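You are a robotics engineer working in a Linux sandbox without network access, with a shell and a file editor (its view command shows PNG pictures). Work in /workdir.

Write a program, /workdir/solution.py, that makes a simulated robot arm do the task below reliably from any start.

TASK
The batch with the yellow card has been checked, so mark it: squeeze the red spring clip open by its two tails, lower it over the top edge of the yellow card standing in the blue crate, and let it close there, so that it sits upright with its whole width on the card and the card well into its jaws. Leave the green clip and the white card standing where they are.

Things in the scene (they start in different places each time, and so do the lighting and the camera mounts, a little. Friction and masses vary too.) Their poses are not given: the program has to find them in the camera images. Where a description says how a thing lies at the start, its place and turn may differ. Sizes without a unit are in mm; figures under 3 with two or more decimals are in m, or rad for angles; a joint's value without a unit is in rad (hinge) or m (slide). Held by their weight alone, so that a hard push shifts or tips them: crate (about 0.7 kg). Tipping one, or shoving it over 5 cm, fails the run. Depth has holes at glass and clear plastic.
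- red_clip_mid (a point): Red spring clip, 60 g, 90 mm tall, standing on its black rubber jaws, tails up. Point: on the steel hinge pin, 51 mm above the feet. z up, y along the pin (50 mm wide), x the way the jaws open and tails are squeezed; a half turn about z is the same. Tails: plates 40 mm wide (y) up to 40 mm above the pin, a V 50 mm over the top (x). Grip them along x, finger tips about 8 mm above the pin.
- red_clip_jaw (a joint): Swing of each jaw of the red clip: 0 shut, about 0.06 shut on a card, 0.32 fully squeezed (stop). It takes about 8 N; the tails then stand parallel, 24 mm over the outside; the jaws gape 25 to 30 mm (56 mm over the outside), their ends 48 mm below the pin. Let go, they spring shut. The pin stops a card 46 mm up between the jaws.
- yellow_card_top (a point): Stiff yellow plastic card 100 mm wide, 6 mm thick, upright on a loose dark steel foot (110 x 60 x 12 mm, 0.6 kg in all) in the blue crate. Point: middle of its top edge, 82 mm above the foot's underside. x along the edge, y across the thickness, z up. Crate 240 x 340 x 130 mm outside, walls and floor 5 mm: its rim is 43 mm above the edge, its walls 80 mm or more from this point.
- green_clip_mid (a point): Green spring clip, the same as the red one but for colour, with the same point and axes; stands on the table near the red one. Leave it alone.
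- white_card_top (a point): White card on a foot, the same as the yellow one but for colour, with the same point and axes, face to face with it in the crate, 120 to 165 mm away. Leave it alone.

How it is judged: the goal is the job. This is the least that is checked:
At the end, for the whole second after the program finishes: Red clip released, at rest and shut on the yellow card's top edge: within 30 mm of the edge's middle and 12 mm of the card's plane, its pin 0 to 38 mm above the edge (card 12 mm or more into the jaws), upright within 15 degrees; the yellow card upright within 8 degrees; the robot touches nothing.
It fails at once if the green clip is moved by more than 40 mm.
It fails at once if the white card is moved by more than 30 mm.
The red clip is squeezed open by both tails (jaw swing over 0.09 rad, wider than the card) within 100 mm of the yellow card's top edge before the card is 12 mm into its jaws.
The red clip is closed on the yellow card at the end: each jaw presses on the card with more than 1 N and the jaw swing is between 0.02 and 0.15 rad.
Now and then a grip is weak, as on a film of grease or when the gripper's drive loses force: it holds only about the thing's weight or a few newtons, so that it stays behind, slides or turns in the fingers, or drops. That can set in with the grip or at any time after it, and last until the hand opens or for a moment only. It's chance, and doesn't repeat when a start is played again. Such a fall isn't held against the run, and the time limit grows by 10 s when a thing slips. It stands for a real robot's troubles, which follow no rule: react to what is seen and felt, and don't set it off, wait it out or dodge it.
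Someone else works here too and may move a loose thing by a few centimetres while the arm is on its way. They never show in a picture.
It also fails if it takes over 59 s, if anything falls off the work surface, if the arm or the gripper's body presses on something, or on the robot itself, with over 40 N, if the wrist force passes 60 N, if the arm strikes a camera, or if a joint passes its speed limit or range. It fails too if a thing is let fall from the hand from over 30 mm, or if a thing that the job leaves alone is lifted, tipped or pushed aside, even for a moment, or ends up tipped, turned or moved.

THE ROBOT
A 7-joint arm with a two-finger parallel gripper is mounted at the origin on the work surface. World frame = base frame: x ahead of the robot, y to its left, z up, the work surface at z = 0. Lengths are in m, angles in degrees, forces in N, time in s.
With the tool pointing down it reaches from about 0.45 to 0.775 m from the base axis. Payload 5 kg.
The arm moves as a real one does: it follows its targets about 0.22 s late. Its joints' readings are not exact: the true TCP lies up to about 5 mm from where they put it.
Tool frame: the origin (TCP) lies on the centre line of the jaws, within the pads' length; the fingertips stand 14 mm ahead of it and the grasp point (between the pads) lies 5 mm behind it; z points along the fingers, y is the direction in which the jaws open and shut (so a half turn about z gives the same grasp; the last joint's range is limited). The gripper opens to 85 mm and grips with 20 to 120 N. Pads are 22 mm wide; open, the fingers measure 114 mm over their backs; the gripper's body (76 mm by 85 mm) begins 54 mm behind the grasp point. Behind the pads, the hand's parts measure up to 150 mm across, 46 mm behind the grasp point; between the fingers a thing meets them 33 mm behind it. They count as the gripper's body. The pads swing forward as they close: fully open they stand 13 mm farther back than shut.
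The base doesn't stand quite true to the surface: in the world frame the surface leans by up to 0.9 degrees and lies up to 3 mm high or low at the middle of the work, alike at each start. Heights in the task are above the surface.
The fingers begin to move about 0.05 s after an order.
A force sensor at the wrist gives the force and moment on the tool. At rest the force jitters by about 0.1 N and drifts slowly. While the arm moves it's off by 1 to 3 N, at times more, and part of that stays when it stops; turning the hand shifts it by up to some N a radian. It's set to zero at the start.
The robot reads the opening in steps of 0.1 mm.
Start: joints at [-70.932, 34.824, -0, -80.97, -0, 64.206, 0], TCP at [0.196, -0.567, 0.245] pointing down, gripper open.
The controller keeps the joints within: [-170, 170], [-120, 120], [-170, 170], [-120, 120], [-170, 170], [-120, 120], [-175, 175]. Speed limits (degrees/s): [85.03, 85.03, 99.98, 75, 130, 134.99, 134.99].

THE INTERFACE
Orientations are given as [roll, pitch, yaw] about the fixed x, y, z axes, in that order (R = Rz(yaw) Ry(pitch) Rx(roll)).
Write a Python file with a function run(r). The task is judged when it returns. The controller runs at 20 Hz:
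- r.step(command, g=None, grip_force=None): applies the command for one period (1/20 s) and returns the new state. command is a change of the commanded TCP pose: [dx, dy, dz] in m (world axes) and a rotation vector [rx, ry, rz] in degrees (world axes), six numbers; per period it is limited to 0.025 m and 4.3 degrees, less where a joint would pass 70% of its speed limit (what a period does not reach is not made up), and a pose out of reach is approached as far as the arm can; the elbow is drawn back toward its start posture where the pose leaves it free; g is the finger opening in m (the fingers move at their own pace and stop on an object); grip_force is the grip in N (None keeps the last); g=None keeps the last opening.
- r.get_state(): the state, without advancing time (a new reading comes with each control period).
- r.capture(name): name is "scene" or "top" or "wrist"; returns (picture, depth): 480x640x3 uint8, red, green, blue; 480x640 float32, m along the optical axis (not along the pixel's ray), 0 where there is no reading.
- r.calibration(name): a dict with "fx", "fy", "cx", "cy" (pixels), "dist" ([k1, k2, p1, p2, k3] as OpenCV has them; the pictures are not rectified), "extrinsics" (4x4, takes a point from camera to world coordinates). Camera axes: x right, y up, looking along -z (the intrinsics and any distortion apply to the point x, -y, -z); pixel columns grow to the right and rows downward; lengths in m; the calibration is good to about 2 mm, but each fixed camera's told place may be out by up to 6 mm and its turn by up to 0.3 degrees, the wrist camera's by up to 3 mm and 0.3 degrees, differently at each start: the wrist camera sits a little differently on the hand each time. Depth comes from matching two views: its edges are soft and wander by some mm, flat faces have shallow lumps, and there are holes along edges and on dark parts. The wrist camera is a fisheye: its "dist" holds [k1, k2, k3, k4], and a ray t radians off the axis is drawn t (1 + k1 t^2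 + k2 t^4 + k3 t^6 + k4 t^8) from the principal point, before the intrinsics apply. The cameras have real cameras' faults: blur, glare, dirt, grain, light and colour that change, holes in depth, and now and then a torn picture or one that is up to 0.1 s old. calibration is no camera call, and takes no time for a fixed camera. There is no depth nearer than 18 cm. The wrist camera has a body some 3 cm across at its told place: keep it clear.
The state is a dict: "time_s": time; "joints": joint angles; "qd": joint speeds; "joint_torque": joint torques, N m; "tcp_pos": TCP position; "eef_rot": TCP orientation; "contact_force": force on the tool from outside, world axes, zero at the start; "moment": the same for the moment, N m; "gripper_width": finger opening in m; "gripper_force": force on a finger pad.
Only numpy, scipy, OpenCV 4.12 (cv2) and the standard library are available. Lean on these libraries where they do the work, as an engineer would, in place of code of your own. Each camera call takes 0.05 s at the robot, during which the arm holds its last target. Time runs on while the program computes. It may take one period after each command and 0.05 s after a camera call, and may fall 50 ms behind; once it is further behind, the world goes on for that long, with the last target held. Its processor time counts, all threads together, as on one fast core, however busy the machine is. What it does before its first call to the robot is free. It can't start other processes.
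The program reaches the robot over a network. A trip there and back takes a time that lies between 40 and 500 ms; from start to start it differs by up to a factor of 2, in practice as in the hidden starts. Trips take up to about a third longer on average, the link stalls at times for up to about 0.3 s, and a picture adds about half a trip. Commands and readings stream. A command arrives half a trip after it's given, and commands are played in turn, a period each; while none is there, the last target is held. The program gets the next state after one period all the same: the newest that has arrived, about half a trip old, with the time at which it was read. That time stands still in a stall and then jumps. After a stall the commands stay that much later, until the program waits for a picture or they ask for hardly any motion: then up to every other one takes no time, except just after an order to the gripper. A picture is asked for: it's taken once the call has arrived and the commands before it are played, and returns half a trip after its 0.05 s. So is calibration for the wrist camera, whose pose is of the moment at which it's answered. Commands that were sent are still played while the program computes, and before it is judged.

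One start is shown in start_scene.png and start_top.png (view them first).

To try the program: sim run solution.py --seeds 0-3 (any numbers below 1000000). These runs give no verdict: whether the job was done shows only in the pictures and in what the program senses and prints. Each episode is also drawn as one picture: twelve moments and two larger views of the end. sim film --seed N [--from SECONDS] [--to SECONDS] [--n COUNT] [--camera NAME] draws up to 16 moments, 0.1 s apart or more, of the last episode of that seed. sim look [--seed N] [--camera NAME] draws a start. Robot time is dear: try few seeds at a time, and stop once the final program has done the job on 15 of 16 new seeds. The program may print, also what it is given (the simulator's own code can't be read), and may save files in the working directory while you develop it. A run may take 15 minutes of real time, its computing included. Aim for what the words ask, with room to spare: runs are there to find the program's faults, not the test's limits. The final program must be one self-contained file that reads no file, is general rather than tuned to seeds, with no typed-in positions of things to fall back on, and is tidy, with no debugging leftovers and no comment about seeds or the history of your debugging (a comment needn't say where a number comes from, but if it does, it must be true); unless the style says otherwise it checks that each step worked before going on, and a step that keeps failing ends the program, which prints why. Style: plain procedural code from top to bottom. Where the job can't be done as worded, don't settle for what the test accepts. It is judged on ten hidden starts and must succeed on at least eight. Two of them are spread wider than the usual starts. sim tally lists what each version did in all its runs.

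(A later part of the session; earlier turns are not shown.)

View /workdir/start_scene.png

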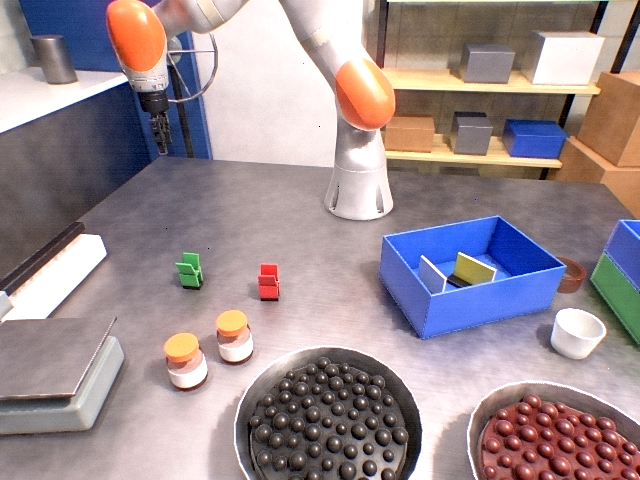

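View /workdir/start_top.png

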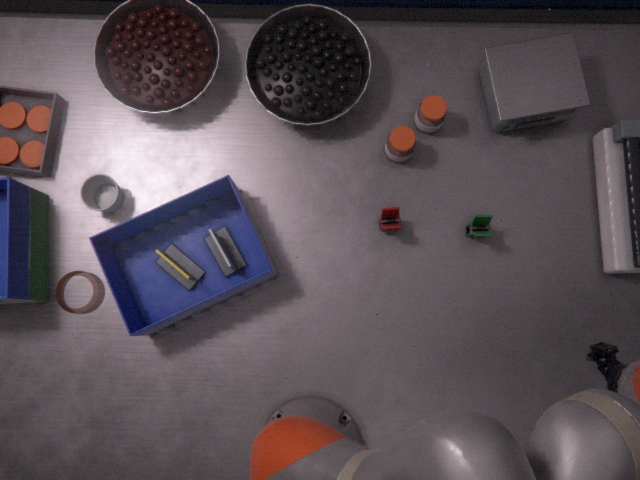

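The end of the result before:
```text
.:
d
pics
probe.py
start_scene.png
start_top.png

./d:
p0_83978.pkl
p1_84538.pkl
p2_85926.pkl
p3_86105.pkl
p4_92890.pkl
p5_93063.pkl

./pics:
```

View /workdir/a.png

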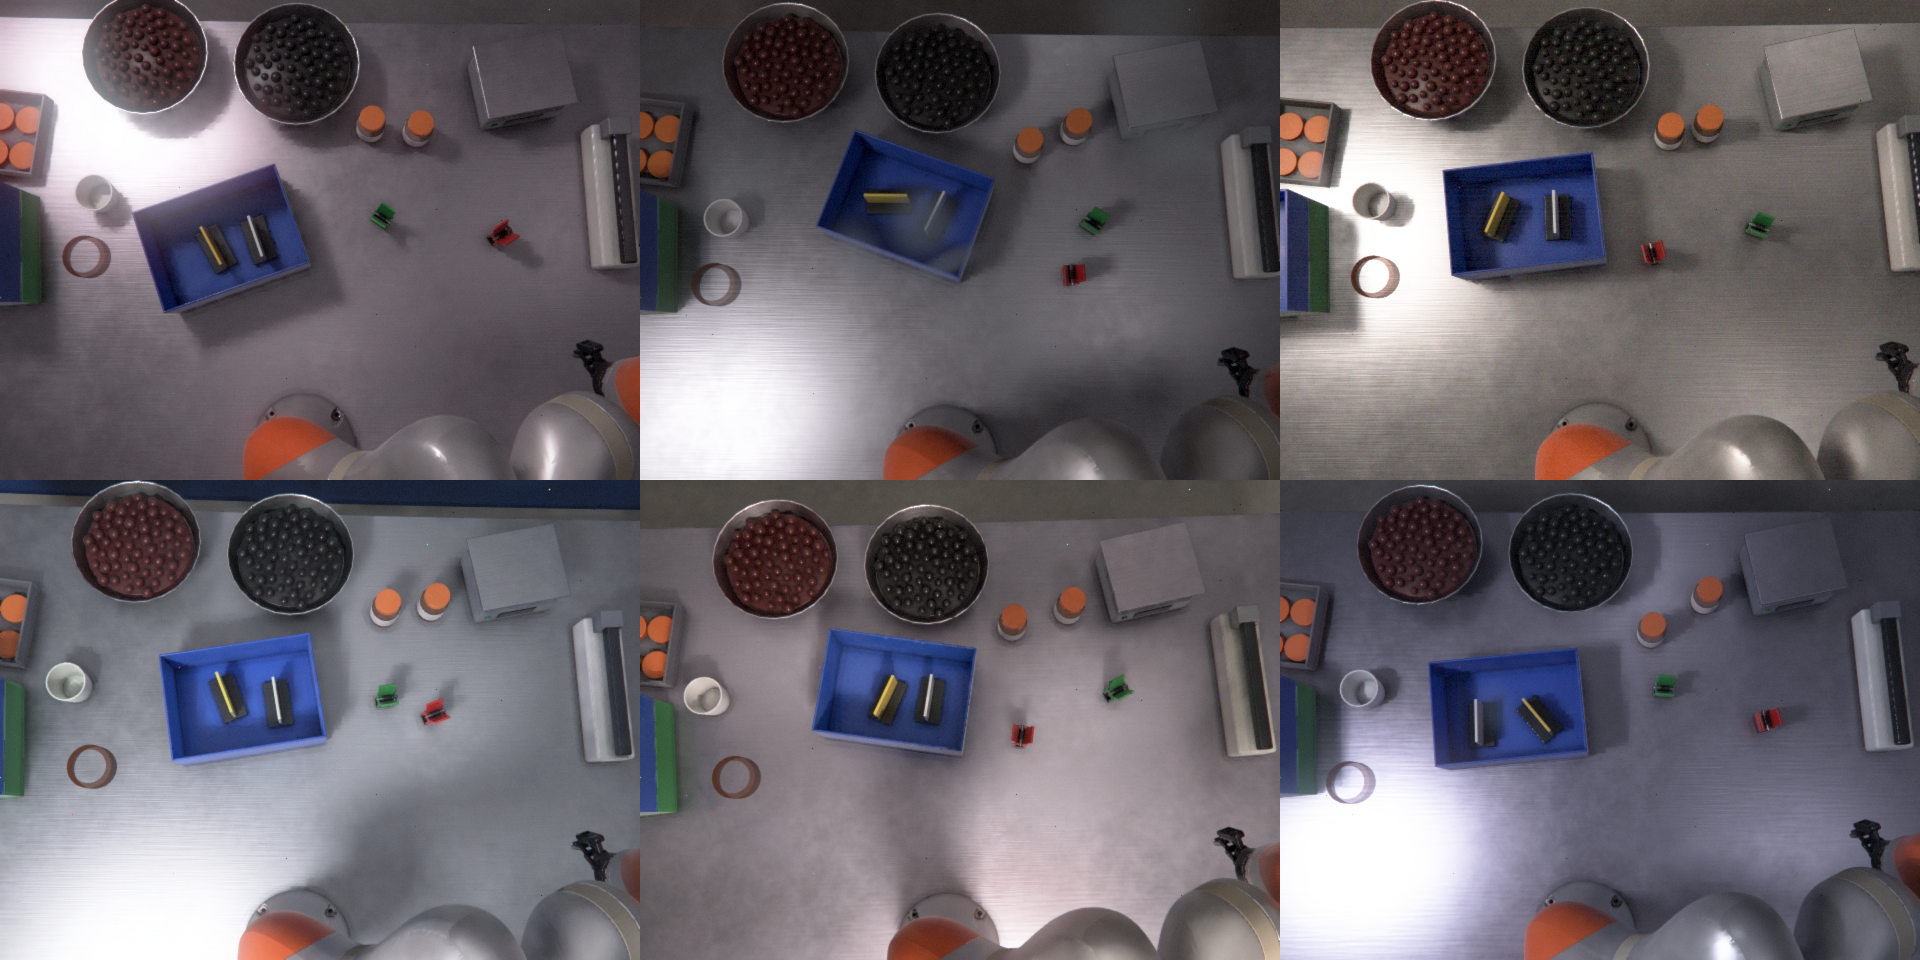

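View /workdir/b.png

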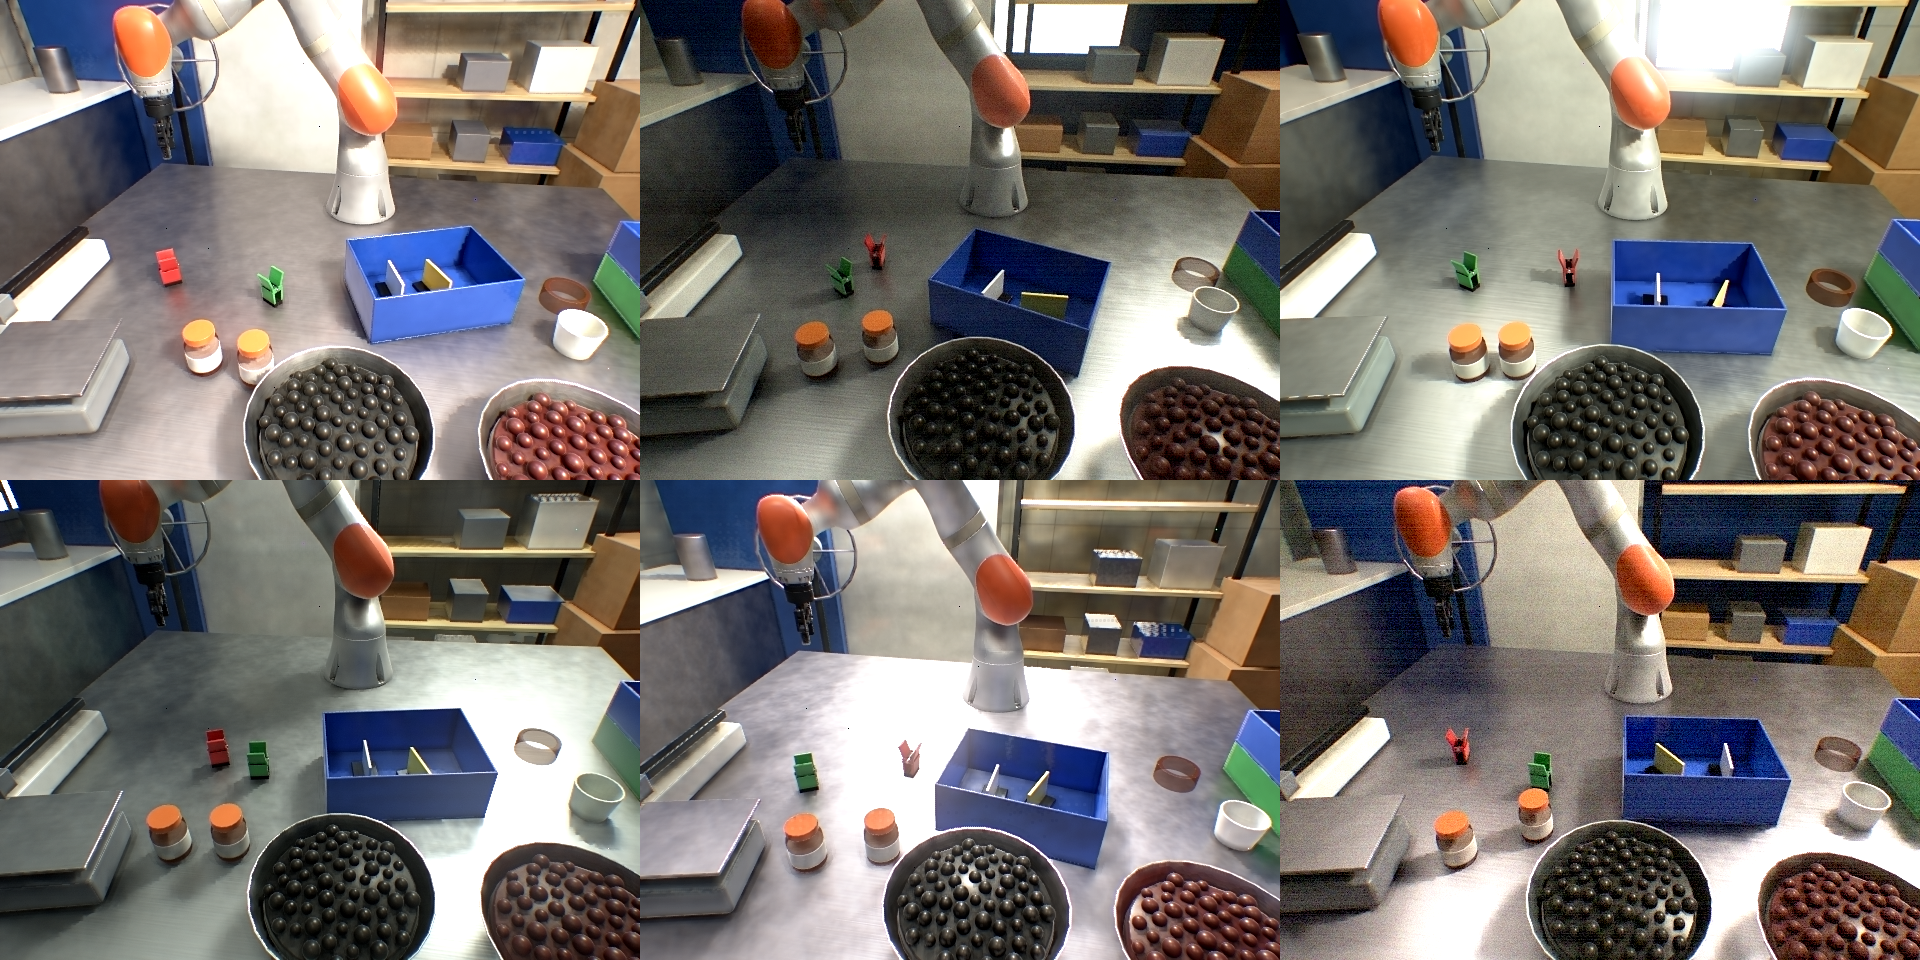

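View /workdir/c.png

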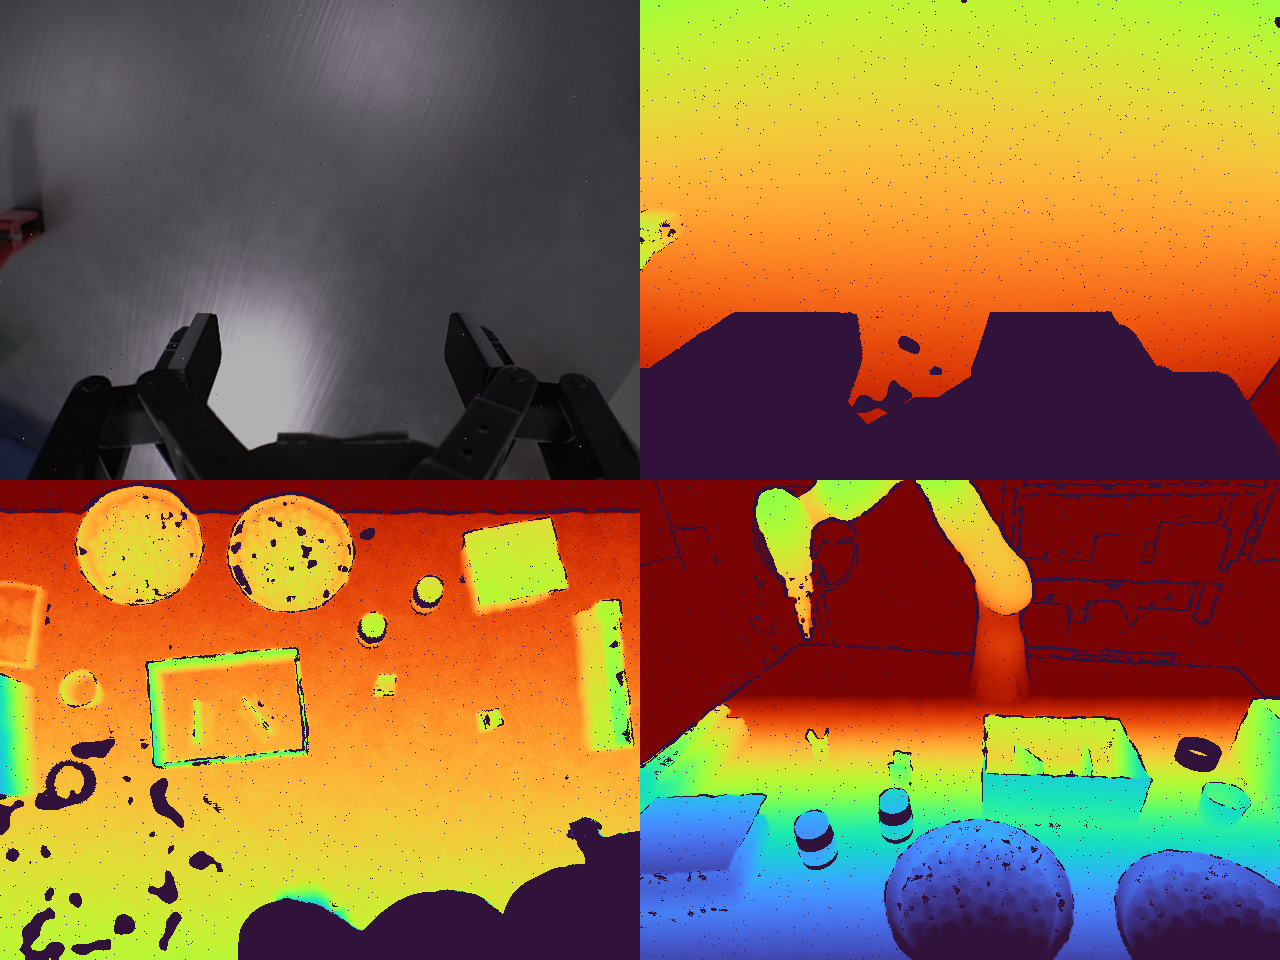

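```bash
cd /workdir; cat > v1.py <<'E'
import pickle,glob,cv2,numpy as np
def cloud(dep,c):
    K=np.array([[c['fx'],0,c['cx']],[0,c['fy'],c['cy']],[0,0,1]])
    uv=np.mgrid[:480,:640][::-1].reshape(2,-1).T.astype('f8')[:,None]
    n=(cv2.fisheye.undistortPoints(uv,K,c['dist']) if len(c['dist'])==4 else cv2.undistortPoints(uv,K,c['dist'])).reshape(480,640,2)
    P=np.dstack([n[...,0],-n[...,1],-np.ones((480,640))])*dep[...,None]
    return P@c['extrinsics'][:3,:3].T+c['extrinsics'][:3,3]
if __name__=='__main__':
  for f in sorted(glob.glob('d/p*.pkl')):
    o=pickle.load(open(f,'rb')); im,d=o['top']; P=cloud(d,o['top_c'])
    h=cv2.cvtColor(cv2.GaussianBlur(im,(3,3),0),cv2.COLOR_RGB2HSV).astype(int)
    print(f)
    H=(h[...,0]+90)%180-90
    for nm,m in (('red',(abs(H)<14)&(h[...,1]>90)),('yel',(H>16)&(H<38)&(h[...,1]>80))):
        n,l,st,_=cv2.connectedComponentsWithStats(m.astype('u1'))
        for i in range(1,n):
            k=(l==i)&(d>0)
            if st[i,4]>60 and k.sum()>5: print('  ',nm,st[i,4],np.median(P[k],0).round(3),np.median(H[k]),np.median(h[k],0)[1:])
    k=(d>0)&(abs(P[...,2])<.012)&(P[...,0]>.2)&(P[...,0]<.8)
    print(np.linalg.lstsq(np.c_[P[k][:,:2]-[.55,0],np.ones(k.sum())],P[k][:,2],rcond=None)[0])
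E
python3 v1.py
```

```text
d/p0_83978.pkl
   red 2950 [0.956 0.333 0.088] -2.0 [107.  56.]
   red 828 [0.775 0.716 0.012] 6.0 [119. 201.]
   red 627 [ 0.767 -0.154  0.102] 9.0 [168. 161.]
   red 598 [ 0.754 -0.267  0.104] 9.0 [172. 154.]
   red 780 [0.686 0.709 0.012] 7.0 [137. 187.]
   red 450 [ 0.5   -0.463  0.065] -1.0 [170.  82.]
   red 1213 [ 0.214 -0.508  0.551] 6.0 [172. 128.]
   red 3524 [0.1   0.024 0.434] 6.0 [187. 162.]
   yel 185 [0.457 0.214 0.073] 18.5 [133.5 127. ]
[-0.00217311 -0.00804421  0.00384645]
d/p1_84538.pkl
   red 8800 [0.901 0.387 0.088] -1.0 [140.  34.]
   red 594 [ 0.782 -0.304  0.105] 10.0 [170. 115.]
   red 961 [0.781 0.707 0.015] 10.0 [180.  123.5]
   red 576 [ 0.736 -0.19   0.104] 10.0 [173. 123.]
   red 809 [0.691 0.711 0.013] 10.0 [177. 111.]
   red 133 [ 0.422 -0.276  0.068] -1.0 [154.   71.5]
   red 231 [ 0.426 -0.304  0.075] 0.0 [201.  87.]
   red 558 [ 0.214 -0.502  0.537] 3.0 [121.  56.]
   red 3179 [0.102 0.026 0.438] 6.0 [185. 120.]
   yel 387 [0.601 0.152 0.066] 24.0 [125.  84.]
[-0.00214875 -0.00520573  0.00503021]
d/p2_85926.pkl
   red 8343 [0.918 0.385 0.09 ] 2.0 [130.  56.]
   red 719 [ 0.776 -0.257  0.103] 10.0 [175. 163.]
   red 1183 [0.782 0.729 0.019] 10.0 [148. 203.]
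   red 701 [ 0.756 -0.167  0.105] 10.0 [176. 174.]
   red 950 [0.695 0.731 0.017] 9.0 [127. 215.]
   red 232 [ 0.47  -0.139  0.066] 1.0 [179. 106.]
   red 175 [ 0.465 -0.111  0.065] 0.0 [148.5  80.5]
   red 3472 [0.104 0.026 0.434] 7.0 [187. 176.]
   yel 528 [0.558 0.239 0.055] 21.0 [137.  82.]
[ 0.00100041 -0.00426528  0.0049002 ]
d/p3_86105.pkl
   red 6312 [0.903 0.398 0.089] -2.0 [103.  65.]
   red 598 [ 0.796 -0.304  0.102] 9.0 [157. 199.]
   red 582 [ 0.779 -0.191  0.1  ] 9.0 [157. 211.]
   red 612 [0.77  0.698 0.017] 9.0 [163. 193.]
   red 469 [0.683 0.704 0.017] 9.0 [153. 121.]
   red 197 [ 0.54  -0.299  0.067] -1.0 [163. 149.]
   red 150 [ 0.515 -0.309  0.062] -2.0 [139.5 126. ]
   red 333 [ 0.207 -0.494  0.546] 4.0 [111.  87.]
   red 2728 [0.098 0.026 0.436] 5.0 [141. 172.]
   yel 178 [0.562 0.183 0.064] 27.0 [114.  184.5]
[-0.00082291 -0.00131887  0.00292865]
d/p4_92890.pkl
   red 8932 [0.902 0.386 0.081] 1.0 [127.  60.]
   red 667 [ 0.796 -0.313  0.094] 9.0 [172. 152.]
   red 655 [ 0.757 -0.173  0.096] 9.0 [173. 147.]
   red 743 [0.776 0.701 0.009] 9.0 [176. 176.]
   red 632 [0.687 0.705 0.008] 9.0 [174. 159.]
   red 158 [ 0.481 -0.171  0.054] 0.0 [151.5 113. ]
   red 182 [ 0.481 -0.197  0.066] 0.0 [173. 100.]
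   red 655 [ 0.204 -0.502  0.542] 4.0 [124.  97.]
   red 2582 [0.103 0.018 0.428] 6.0 [173. 111.]
   yel 524 [0.577 0.137 0.043] 21.0 [138. 142.]
[ 0.00103028 -0.00323383 -0.00258108]
d/p5_93063.pkl
   red 6137 [0.912 0.387 0.087] -7.0 [105.  43.]
   red 522 [ 0.804 -0.3    0.1  ] 7.0 [153. 135.]
   red 778 [0.78  0.7   0.013] 7.0 [156. 149.]
   red 507 [ 0.717 -0.165  0.101] 7.0 [150. 145.]
   red 657 [0.689 0.702 0.015] 7.0 [155. 152.]
   red 246 [ 0.5   -0.449  0.066] -2.0 [191.   98.5]
   red 166 [ 0.492 -0.419  0.05 ] -4.0 [131. 105.]
   red 1053 [ 0.212 -0.502  0.551] 2.0 [131.  83.]
   red 3085 [0.099 0.029 0.433] 6.0 [167. 148.]
   yel 157 [0.513 0.111 0.06 ] 22.0 [110. 128.]
[-0.00034235 -0.00507903  0.0017375 ]
```

```bash
cd /workdir; cat > probe2.py <<'E'
import numpy as np, pickle, time, os, cv2
from scipy.spatial.transform import Rotation as Rot
def cloud(dep,c):
    K=np.array([[c['fx'],0,c['cx']],[0,c['fy'],c['cy']],[0,0,1]])
    uv=np.mgrid[:480,:640][::-1].reshape(2,-1).T.astype('f8')[:,None]
    n=(cv2.fisheye.undistortPoints(uv,K,c['dist']) if len(c['dist'])==4 else cv2.undistortPoints(uv,K,c['dist'])).reshape(480,640,2)
    P=np.dstack([n[...,0],-n[...,1],-np.ones((480,640))])*dep[...,None]
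    return P@c['extrinsics'][:3,:3].T+c['extrinsics'][:3,3]
def run(r):
    s=r.get_state(); cur=np.r_[s['tcp_pos'],s['eef_rot'][2]]
    log=[];shots=[]
    def move(t,v=.3):
        nonlocal cur
        t=np.array(t,float)
        n=int(max(np.linalg.norm(t[:3]-cur[:3])/v,abs(t[3]-cur[3])/50)*20*1.5)+2
        a=cur.copy()
        for i in range(1,n+1):
            u=i/n;u=u*u*(3-2*u);p=a+(t-a)*u;d=p-cur;cur=p
            log.append((cur.copy(),r.step([*d[:3],0,0,d[3]])))
        for i in range(12): log.append((cur.copy(),r.step([0]*6)))
    def shot():
        im=r.capture('wrist');c=r.calibration('wrist');shots.append((im,c,r.get_state(),cur.copy()))
    top=r.capture('top');c=r.calibration('top');im,d=top;P=cloud(d,c)
    h=cv2.cvtColor(cv2.GaussianBlur(im,(3,3),0),cv2.COLOR_RGB2HSV).astype(int);H=(h[...,0]+90)%180-90
    ok=(d>0)&(P[...,0]>.35)&(P[...,0]<.68)&(abs(P[...,1])<.55)&(P[...,2]<.12)
    red=np.median(P[ok&(abs(H)<5)&(h[...,1]>110)&(P[...,1]<0)],0)
    yel=np.median(P[ok&(H>16)&(H<38)&(h[...,1]>90)&(P[...,1]>0)&(P[...,1]<.35)],0)
    az=lambda p:np.degrees(np.arctan2(p[1],p[0]))
    move([*red[:2],.19,az(red)]);shot()
    move([*red[:2],.16,az(red)+45]);shot()
    move([*red[:2],.16,az(red)-45]);shot()
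    move([*red[:2],.24,az(red)])
    move([*yel[:2],.24,az(yel)]);shot()
    move([*yel[:2],.18,az(yel)]);shot()
    pickle.dump(dict(log=log,shots=shots,top=top,top_c=c,red=red,yel=yel),open('d/q_%.3f.pkl'%red[1],'wb'))
E
sim run probe2.py --seeds 0-2; cat > v2.py <<'E'
import pickle,glob,cv2,numpy as np
from v1 import cloud
dv=lambda d,a,b:cv2.applyColorMap((np.clip((d-a)/(b-a),0,1)*255).astype('u1'),cv2.COLORMAP_TURBO)
R=[];R2=[]
for f in sorted(glob.glob('d/q*.pkl')):
    o=pickle.load(open(f,'rb'));row=[];row2=[]
    for (im,d),c,s,cur in o['shots']:
        z=cloud(d,c)[...,2];z[d==0]=-1
        row.append(np.vstack([im[60:420,140:500,::-1],dv(z,-.02,.14)[60:420,140:500]]))
        print((s['tcp_pos']-cur[:3]).round(4),s['eef_rot'].round(2),cur[3].round(2),s['time_s'],s['contact_force'].round(1))
    R.append(np.hstack(row))
for i,x in enumerate(R): cv2.imwrite('a%d.png'%i,x)
E
python3 v2.py
```

View /workdir/a0.png

View /workdir/a1.png

View /workdir/a2.png

```text
seed 0: ran (19.09 s, 0.08 s of it while the program computed)
  peaks (forces smoothed over 0.04 s; joint_speed as a share of its limit): {'wrist_N': 1.63, 'joint_speed': 0.31}
seed 1: ran (20.68 s, 0.13 s of it while the program computed)
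  peaks (forces smoothed over 0.04 s; joint_speed as a share of its limit): {'wrist_N': 1.65, 'joint_speed': 0.31}
seed 2: ran (19.47 s, 0.07 s of it while the program computed)
  peaks (forces smoothed over 0.04 s; joint_speed as a share of its limit): {'wrist_N': 1.43, 'joint_speed': 0.31}; upsets: ['red_clip was moved 19 mm at 2.9 s']
seed 0 drawn, picture: /workdir/pics/film_9_0.png
seed 1 drawn, picture: /workdir/pics/film_9_1.png
seed 2 drawn, picture: /workdir/pics/film_9_2.png
3 run
[-0.  0.  0.] [180.     0.   -15.78] -15.78 4.1917 [ 0.1 -0.   0.3]
[0. 0. 0.] [180.     0.    29.22] 29.22 6.9667 [ 0.   0.1 -0.1]
[-0. -0. -0.] [180.    -0.   -60.78] -60.78 11.0417 [ 0.1 -0.1 -0.1]
[-0.  0.  0.] [180.     0.    23.11] 23.11 16.3333 [-0.3  0.5  0.1]
[-0.  0. -0.] [-180.      0.     23.11] 23.11 18.0583 [-0.2  0.4 -0.2]
[ 0.  0. -0.] [180.     0.   -35.12] -35.12 3.3583 [-0.8 -0.1 -0.3]
[-0.  0. -0.] [180.     0.     9.88] 9.88 6.1083 [-1.4 -0.8 -0. ]
[-0. -0. -0.] [180.    -0.   -80.12] -80.12 10.1333 [ 0.2 -0.2 -0. ]
[-0.  0. -0.] [-180.      0.     14.31] 14.31 16.0 [-1.4 -1.  -0.1]
[-0.  0.  0.] [180.     0.    14.31] 14.31 17.6083 [-1.6 -0.7  0.1]
[0. 0. 0.] [-180.     0.   -29.8] -29.8 4.0833 [ 0.4  0.8 -0.1]
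[0. 0. 0.] [-180.    -0.    15.2] 15.2 7.025 [-0.1  1.4  0.1]
[-0. -0.  0.] [-180.     0.   -74.8] -74.8 11.3667 [0.3 0.1 0.1]
[-0.  0. -0.] [180.     0.    17.97] 17.96 17.4083 [-0.   1.3 -0.1]
[-0.  0.  0.] [-180.      0.     17.97] 17.96 19.1583 [ 0.3  1.1 -0. ]
```

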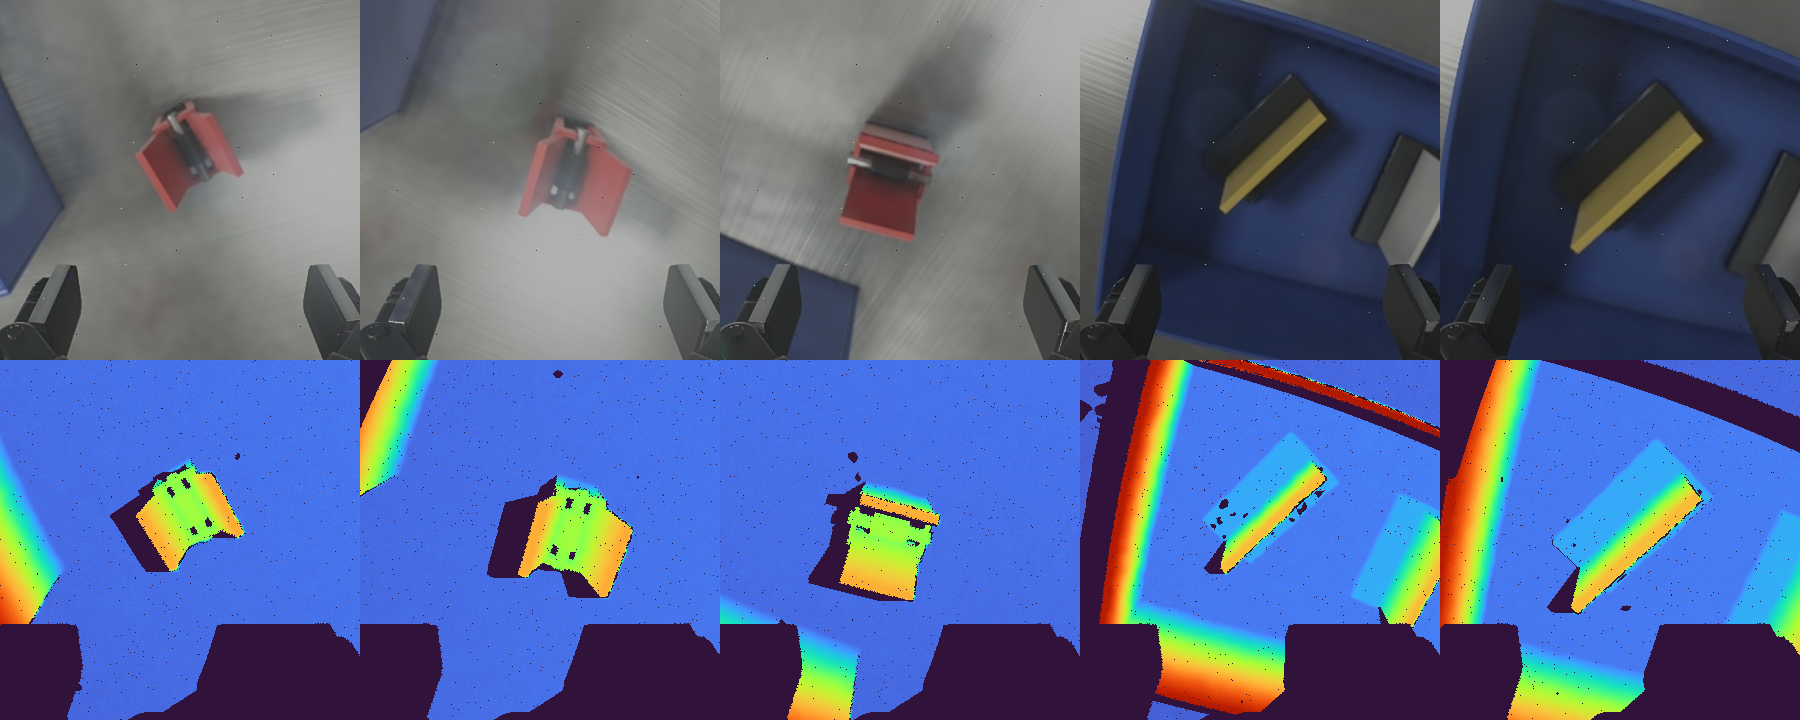

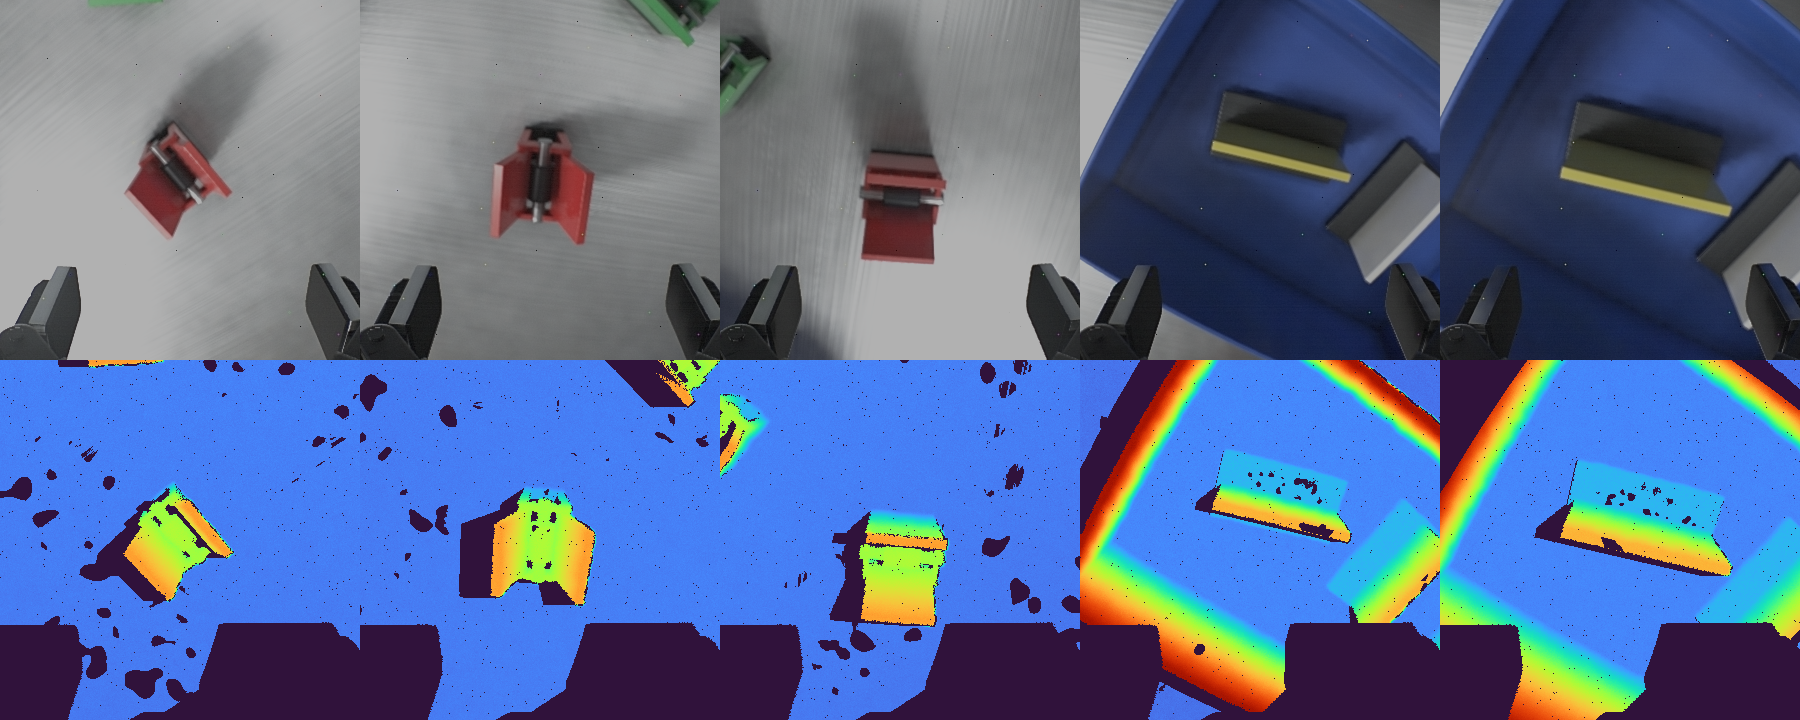

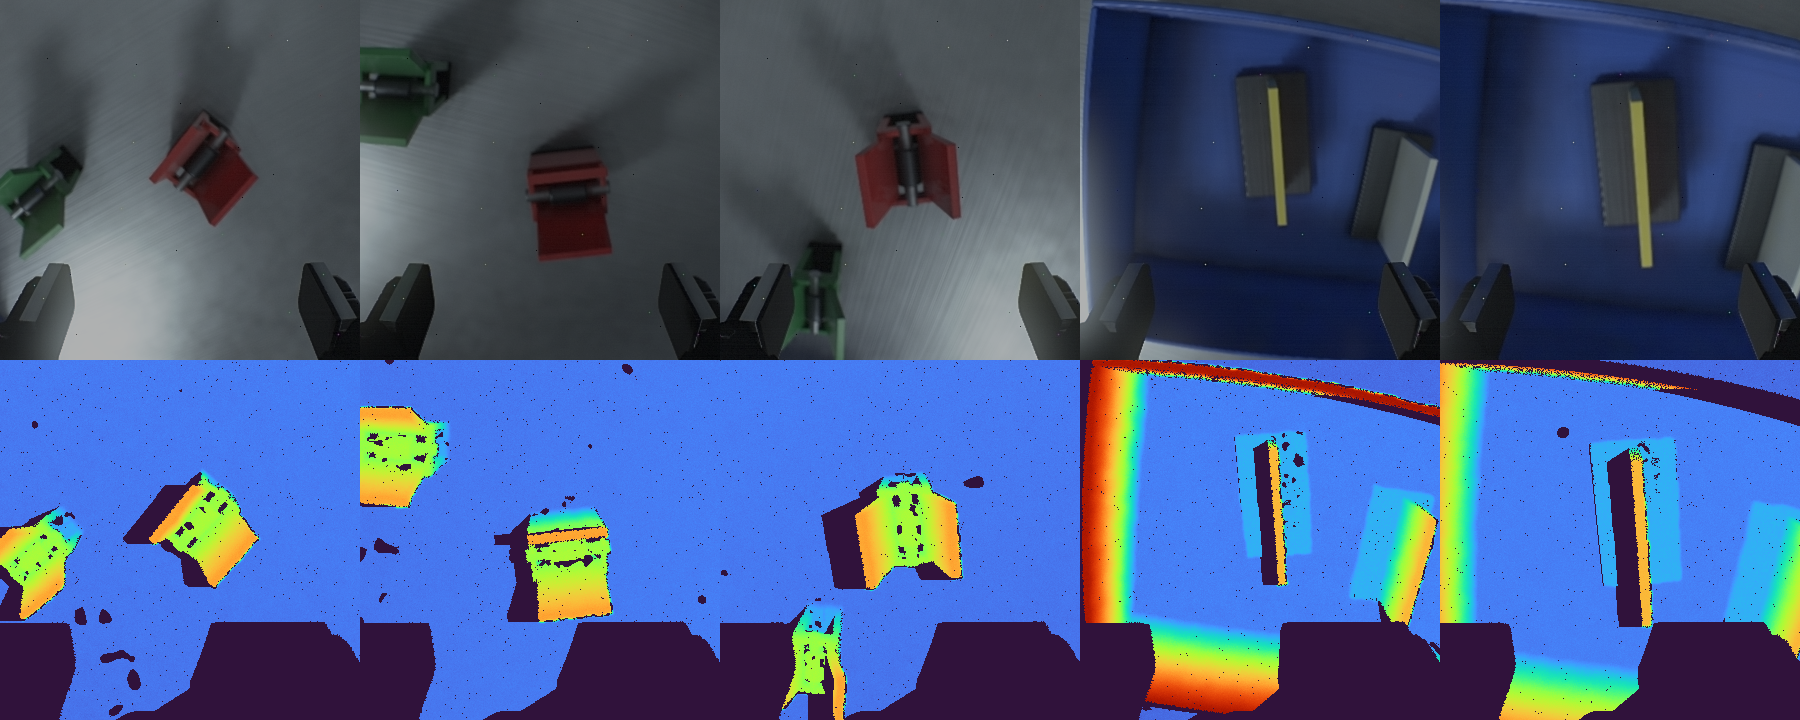

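```bash
cd /workdir; cat > v3.py <<'E'
import pickle,glob,cv2,numpy as np
from v1 import cloud
from scipy.spatial.transform import Rotation as Rot
rows=[]
for f in sorted(glob.glob('d/q*.pkl')):
    o=pickle.load(open(f,'rb'));img=np.zeros((500,1500,3),'u1')
    for j,((im,d),c,s,cur) in enumerate(o['shots']):
        P=cloud(d,c); ref=o['red'] if j<3 else o['yel']
        near=(d>0)&(np.linalg.norm(P[...,:2]-ref[:2],axis=2)<.08)
        z0=np.median(P[near&(P[...,2]<.012)][:,2])
        h=cv2.cvtColor(im,cv2.COLOR_RGB2HSV).astype(int);H=(h[...,0]+90)%180-90
        if j<3:
            m=near&(abs(H)<12)&(h[...,1]>60)
            Q=P[m&(P[...,2]-z0>.075)]
            rc=cv2.minAreaRect((Q[:,:2]*1000).astype('f4'))
            a=np.radians(rc[2]+(90 if rc[1][1]>rc[1][0] else 0))
            print('clip',np.round(rc[0],1),np.round(rc[1],1),np.degrees(a).round(1)%180,z0.round(4),np.percentile(Q[:,2],97)-z0,np.median(h[m],0),np.median(H[m]))
            A=P[(d>0)&(np.linalg.norm(P[...,:2]-np.array(rc[0])/1000,axis=2)<.045)]-[rc[0][0]/1000,rc[0][1]/1000,z0]
            A=A@Rot.from_euler('z',a).as_matrix()*5000
            col=[(255,100,100),(0,255,0),(0,0,255)][j]
            for k,(u,v) in enumerate(((A[:,0],480-A[:,2]),(A[:,1],480-A[:,2]),(A[:,0],250+A[:,1]))):
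                g=A[:,2]>25
                img[np.clip(v[g].astype(int),0,499),(u[g]+250+500*k).astype(int)]=col
        else:
            m=near&(H>16)&(H<40)&(h[...,1]>70)
            Q=P[m&(P[...,2]-z0>.075)]
            rc=cv2.minAreaRect((Q[:,:2]*1000).astype('f4'))
            print('card',np.round(rc[0],1),np.round(rc[1],1),np.round(rc[2],1),z0.round(4),np.percentile(Q[:,2],[50,90])-z0,np.median(h[m],0))
    R=Rot.from_euler('xyz',s['eef_rot'],degrees=True).as_matrix();T=np.eye(4);T[:3,:3]=R;T[:3,3]=s['tcp_pos']
    print((np.linalg.inv(T)@c['extrinsics']).round(4))
    rows.append(img)
cv2.imwrite('a.png',np.vstack(rows))
E
python3 v3.py
```

View /workdir/a.png

```text
clip [ 478.9 -137.6] [43.3 51. ] 103.6 0.0015 0.08980472718239704 [  1. 105. 129.] 0.0
clip [ 483.7 -142.3] [39.2 53.5] 105.0 0.0014 0.09007707161168213 [  1.  83. 162.] 0.0
clip [ 479.7 -133.7] [41.4 52.9] 103.5 0.0014 0.0897803422085944 [  1. 121.  99.] 0.0
card [556.5 233.2] [  8.4 101.9] 67.6 0.0041 [0.0815781  0.08282684] [ 24. 115. 104.]
card [556.5 232.9] [ 8.9 99.9] 67.8 0.0041 [0.0816485  0.08279074] [ 24. 121. 107.]
[[ 0.000e+00  9.446e-01  3.282e-01  8.380e-02]
 [ 1.000e+00 -3.000e-04  9.000e-04 -3.500e-03]
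 [ 9.000e-04  3.282e-01 -9.446e-01 -1.282e-01]
 [ 0.000e+00  0.000e+00  0.000e+00  1.000e+00]]
clip [ 424.4 -295. ] [43.6 45.7] 94.1 0.0051 0.08936857586111448 [178. 132. 112.] -1.0
clip [ 424.3 -296.7] [46.2 51.3] 94.4 0.005 0.08931273394640057 [  0. 139. 108.] 0.0
clip [ 426.4 -291.6] [40.2 49. ] 94.7 0.0049 0.08922559204733471 [177. 127.  92.] -1.0
card [603.5 141.6] [ 8.6 99.2] 0.3 0.0073 [0.0814094  0.08248378] [ 27.  115.  158.5]
card [604.2 140.3] [100.7   7.5] 89.8 0.0069 [0.08153948 0.08256417] [ 28. 113. 164.]
[[-0.000e+00  9.446e-01  3.282e-01  8.380e-02]
 [ 1.000e+00 -3.000e-04  9.000e-04 -3.500e-03]
 [ 9.000e-04  3.282e-01 -9.446e-01 -1.282e-01]
 [ 0.000e+00  0.000e+00  0.000e+00  1.000e+00]]
clip [ 529.9 -316.8] [54.1 40.3] 21.7 0.0038 0.08966380548055371 [179. 137.  60.] -1.0
clip [ 527.4 -319.2] [56.5 41.6] 20.7 0.0037 0.08979385026394826 [178. 159.  49.] -1.0
clip [ 532.2 -314.5] [50.8 44.1] 21.8 0.0036 0.08972446330494327 [178. 136.  67.] -1.0
card [567.9 174.6] [100.7   6.3] 22.5 0.0054 [0.08196745 0.08296424] [ 31. 109. 124.]
card [566.8 174. ] [103.3   6.4] 22.5 0.0053 [0.08207419 0.08291128] [ 30. 111. 138.]
[[-0.000e+00  9.446e-01  3.282e-01  8.380e-02]
 [ 1.000e+00 -3.000e-04  9.000e-04 -3.500e-03]
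 [ 9.000e-04  3.282e-01 -9.446e-01 -1.282e-01]
 [ 0.000e+00  0.000e+00  0.000e+00  1.000e+00]]
```

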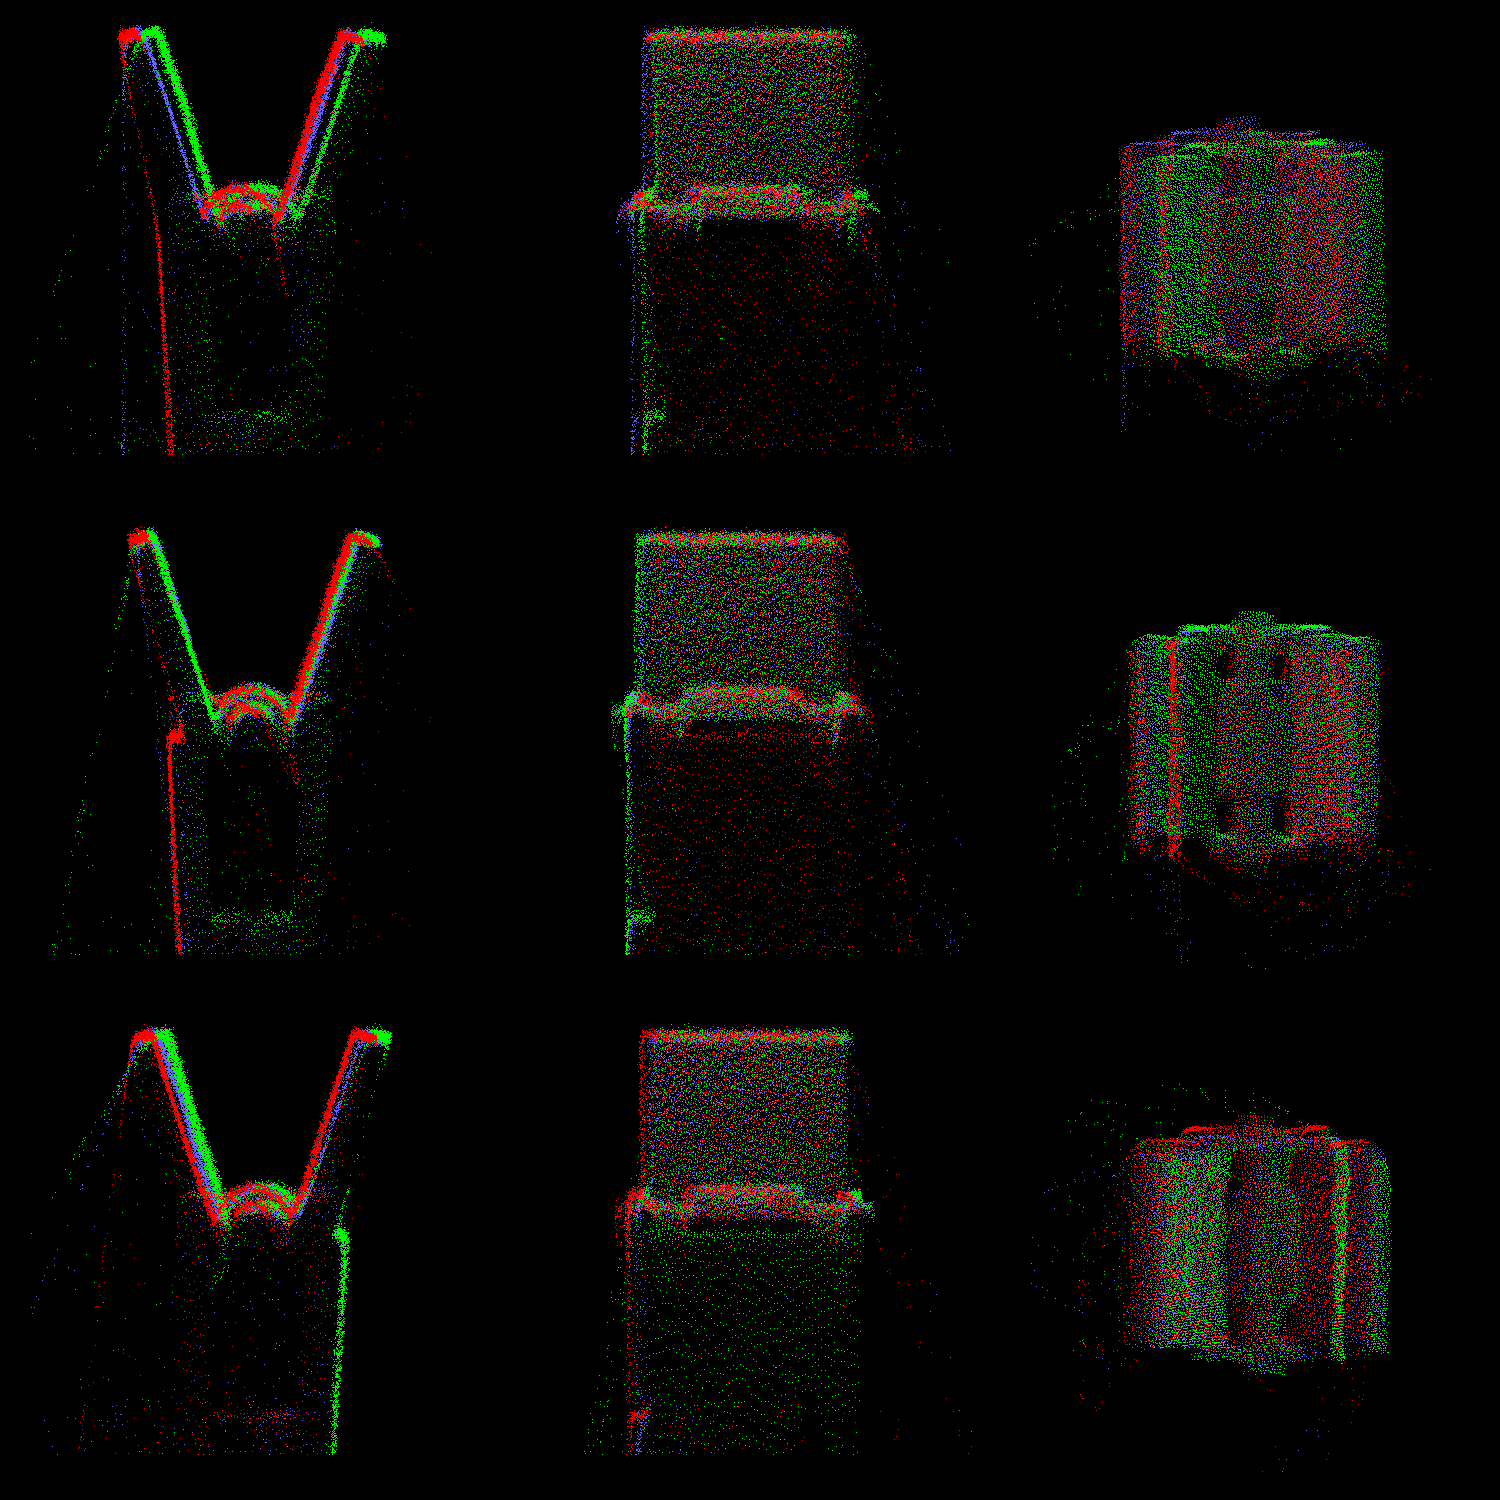

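```bash
cd /workdir; cat > rec.py <<'E'

# ---- development recorder ----
import pickle as _pk, time as _tm
class _Rec:
    def __init__(s,r): s.r=r; s.log=[]; s.shots=[]; s.cal={}
    def step(s,*a,**k):
        st=s.r.step(*a,**k); s.log.append((st,a,k)); return st
    def get_state(s): return s.r.get_state()
    def capture(s,n):
        x=s.r.capture(n); s.shots.append((n,x,s.r.get_state())); return x
    def calibration(s,n):
        c=s.r.calibration(n); s.cal.setdefault(n,(c,s.r.get_state())); return c
_run=run
def run(r):
    q=_Rec(r)
    try: _run(q)
    finally:
        tag='%.4f'%q.cal['top'][0]['extrinsics'][2,3]+'_%d'%(_tm.time()%100000)
        print('rec',tag)
        _pk.dump(dict(log=q.log,shots=q.shots,cal=q.cal),open('d/r_%s.pkl'%tag,'wb'))
E
cat > t1.py <<'E'
import numpy as np, cv2
from scipy.spatial.transform import Rotation as Rot
from scipy.optimize import least_squares
def cloud(dep,c):
    K=np.array([[c['fx'],0,c['cx']],[0,c['fy'],c['cy']],[0,0,1]])
    uv=np.mgrid[:480,:640][::-1].reshape(2,-1).T.astype('f8')[:,None]
    n=(cv2.fisheye.undistortPoints(uv,K,c['dist']) if len(c['dist'])==4 else cv2.undistortPoints(uv,K,c['dist'])).reshape(480,640,2)
    P=np.dstack([n[...,0],-n[...,1],-np.ones((480,640))])*dep[...,None]
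    return P@c['extrinsics'][:3,:3].T+c['extrinsics'][:3,3]
def run(r):
    s=r.get_state(); cur=np.r_[s['tcp_pos'],s['eef_rot'][2]]; r.calibration('wrist')
    def move(t,v=.35):
        nonlocal cur
        t=np.array(t,float)
        n=int(max(np.linalg.norm(t[:3]-cur[:3])/v,abs(t[3]-cur[3])/70)*20*1.5)+4
        a=cur.copy()
        for i in range(1,n+1):
            u=i/n;u=u*u*(3-2*u);p=a+(t-a)*u;d=p-cur;cur=p
            r.step([*d[:3],0,0,d[3]])
        for i in range(10): r.step([0]*6)
    def hsv(im):
        h=cv2.cvtColor(cv2.GaussianBlur(im,(3,3),0),cv2.COLOR_RGB2HSV).astype(int);return (h[...,0]+90)%180-90,h[...,1]
    def look(ref,clip):
        im,d=r.capture('wrist');P=cloud(d,r.calibration('wrist'));H,S=hsv(im)
        near=(d>0)&(np.linalg.norm(P[...,:2]-ref[:2],axis=2)<.1)
        z0=np.median(P[near&(P[...,2]<.012)][:,2])
        m=near&(S>60)&((abs(H)<8) if clip else (H>16)&(H<40))&(P[...,2]-z0>(.08 if clip else .077))
        Q=P[m];rc=cv2.minAreaRect((Q[:,:2]*1000).astype('f4'))
        a=rc[2]+(90 if rc[1][1]>rc[1][0] else 0)
        if clip:
            q=Q[:,:2]-np.array(rc[0])/1000
            a=max((rc[2],rc[2]+90),key=lambda b:np.percentile(abs(q@[-np.sin(np.radians(b)),np.cos(np.radians(b))]),10))
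        b=az(ref);a=(a-b+90)%180-90+b
        print(clip,rc,a,z0)
        return np.r_[np.array(rc[0])/1000,z0,a]
    az=lambda p:np.degrees(np.arctan2(p[1],p[0]))
    im,d=r.capture('top');c=r.calibration('top');P=cloud(d,c);H,S=hsv(im)
    ok=(d>0)&(P[...,0]>.35)&(P[...,0]<.68)&(abs(P[...,1])<.55)&(P[...,2]<.12)
    red=np.median(P[ok&(abs(H)<5)&(S>110)&(P[...,1]<0)],0)
    yel=np.median(P[ok&(H>16)&(H<38)&(S>90)&(P[...,1]>0)&(P[...,1]<.35)],0)
    r.step([0]*6,.068,40)
    move([*red[:2],.18,az(red)]);p=look(red,1)
    move([*p[:2],p[2]+.145,p[3]]);p=look(p,1)
    move([*p[:2],p[2]+.072,p[3]],.15);r.capture('wrist')
    for i in range(30): s=r.step([0]*6,0.0)
    print(s['gripper_width'],s['gripper_force'],s['contact_force']);r.capture('wrist')
    move([*p[:2],p[2]+.09,p[3]],.15);r.capture('wrist')
    move([*p[:2],.235,p[3]]);r.capture('wrist')
    move([*yel[:2],.235,az(yel)]);p=look(yel,0)
    move([*p[:2],.235,p[3]]);r.capture('wrist')
    move([*p[:2],p[2]+.082+.085,p[3]],.15);r.capture('wrist')
    move([*p[:2],p[2]+.082+.037,p[3]],.06);r.capture('wrist')
    for g in np.linspace(.024,.064,20): r.step([0]*6,g)
    move(cur);r.capture('wrist')
    move([*p[:2],.25,p[3]],.15);r.capture('wrist')
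E
cat t1.py rec.py > dev.py; sim run dev.py --seeds 3-4
cat > show.py <<'E'
import pickle,sys,cv2,numpy as np,glob
f=glob.glob('d/r_*%s*.pkl'%sys.argv[1])[0];o=pickle.load(open(f,'rb'))
dv=lambda d,a,b:cv2.applyColorMap((np.clip((d-a)/(b-a),0,1)*255).astype('u1'),cv2.COLORMAP_TURBO)
T=[]
for i,(n,(im,d),s) in enumerate(o['shots']):
    if n!='wrist':continue
    t=np.vstack([im[80:440,160:480,::-1],dv(d,.15,.35)[80:440,160:480]]).copy() if len(sys.argv)>2 else im[60:460,160:480,::-1].copy()
    cv2.putText(t,'%d t=%.1f'%(i,s['time_s']),(5,15),0,.5,(0,255,255));T.append(t)
while len(T)%6:T.append(T[0]*0)
cv2.imwrite('a.png',np.vstack([np.hstack(T[i:i+6]) for i in range(0,len(T),6)]))
E
```

```text
seed 3: ran (28.04 s, 0.42 s of it while the program computed)
  peaks (forces smoothed over 0.04 s; joint_speed as a share of its limit): {'wrist_N': 49.37, 'joint_speed': 0.4}; upsets: ['red_clip was moved 25 mm at 1.8 s']
  printed:
    1 ((489.22137451171875, -441.4476318359375), (50.552032470703125, 43.727783203125), 34.823490142822266) -55.1765098571777 0.005985757623944432
    1 ((489.7745056152344, -441.6509094238281), (50.39370346069336, 42.031394958496094), 35.0030403137207) -54.99695968627931 0.005663942865525795
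    0.026741 39.0358489821665 [13.14794165 15.68849163 44.2290512 ]
    0 ((483.8702087402344, 228.52078247070312), (57.994869232177734, 5.137511730194092), 30.48434066772461) 30.48434066772461 0.0061914332690855
    rec 1.4786_16736
seed 4: ran (26.07 s, 0.47 s of it while the program computed)
  peaks (forces smoothed over 0.04 s; joint_speed as a share of its limit): {'wrist_N': 43.7, 'joint_speed': 0.36}
  printed:
    1 ((486.84600830078125, -187.99945068359375), (49.47681427001953, 42.367088317871094), 81.90679931640625) -8.093200683593757 0.000543301610143071
    1 ((487.3006896972656, -188.9235076904297), (50.19540023803711, 40.9691276550293), 80.96044921875) -9.039550781249993 0.00032362747725539487
    0.030613 36.446779780089855 [-2.99083117e-02  1.51720418e+01  4.04642385e+01]
    0 ((599.268798828125, 137.30374145507812), (24.178945541381836, 84.50690460205078), 63.73345947265625) -26.266540527343736 0.0035033588680662975
    rec 1.4682_16732
seed 3 drawn, picture: /workdir/pics/film_11_3.png
seed 4 drawn, picture: /workdir/pics/film_11_4.png
2 run
```

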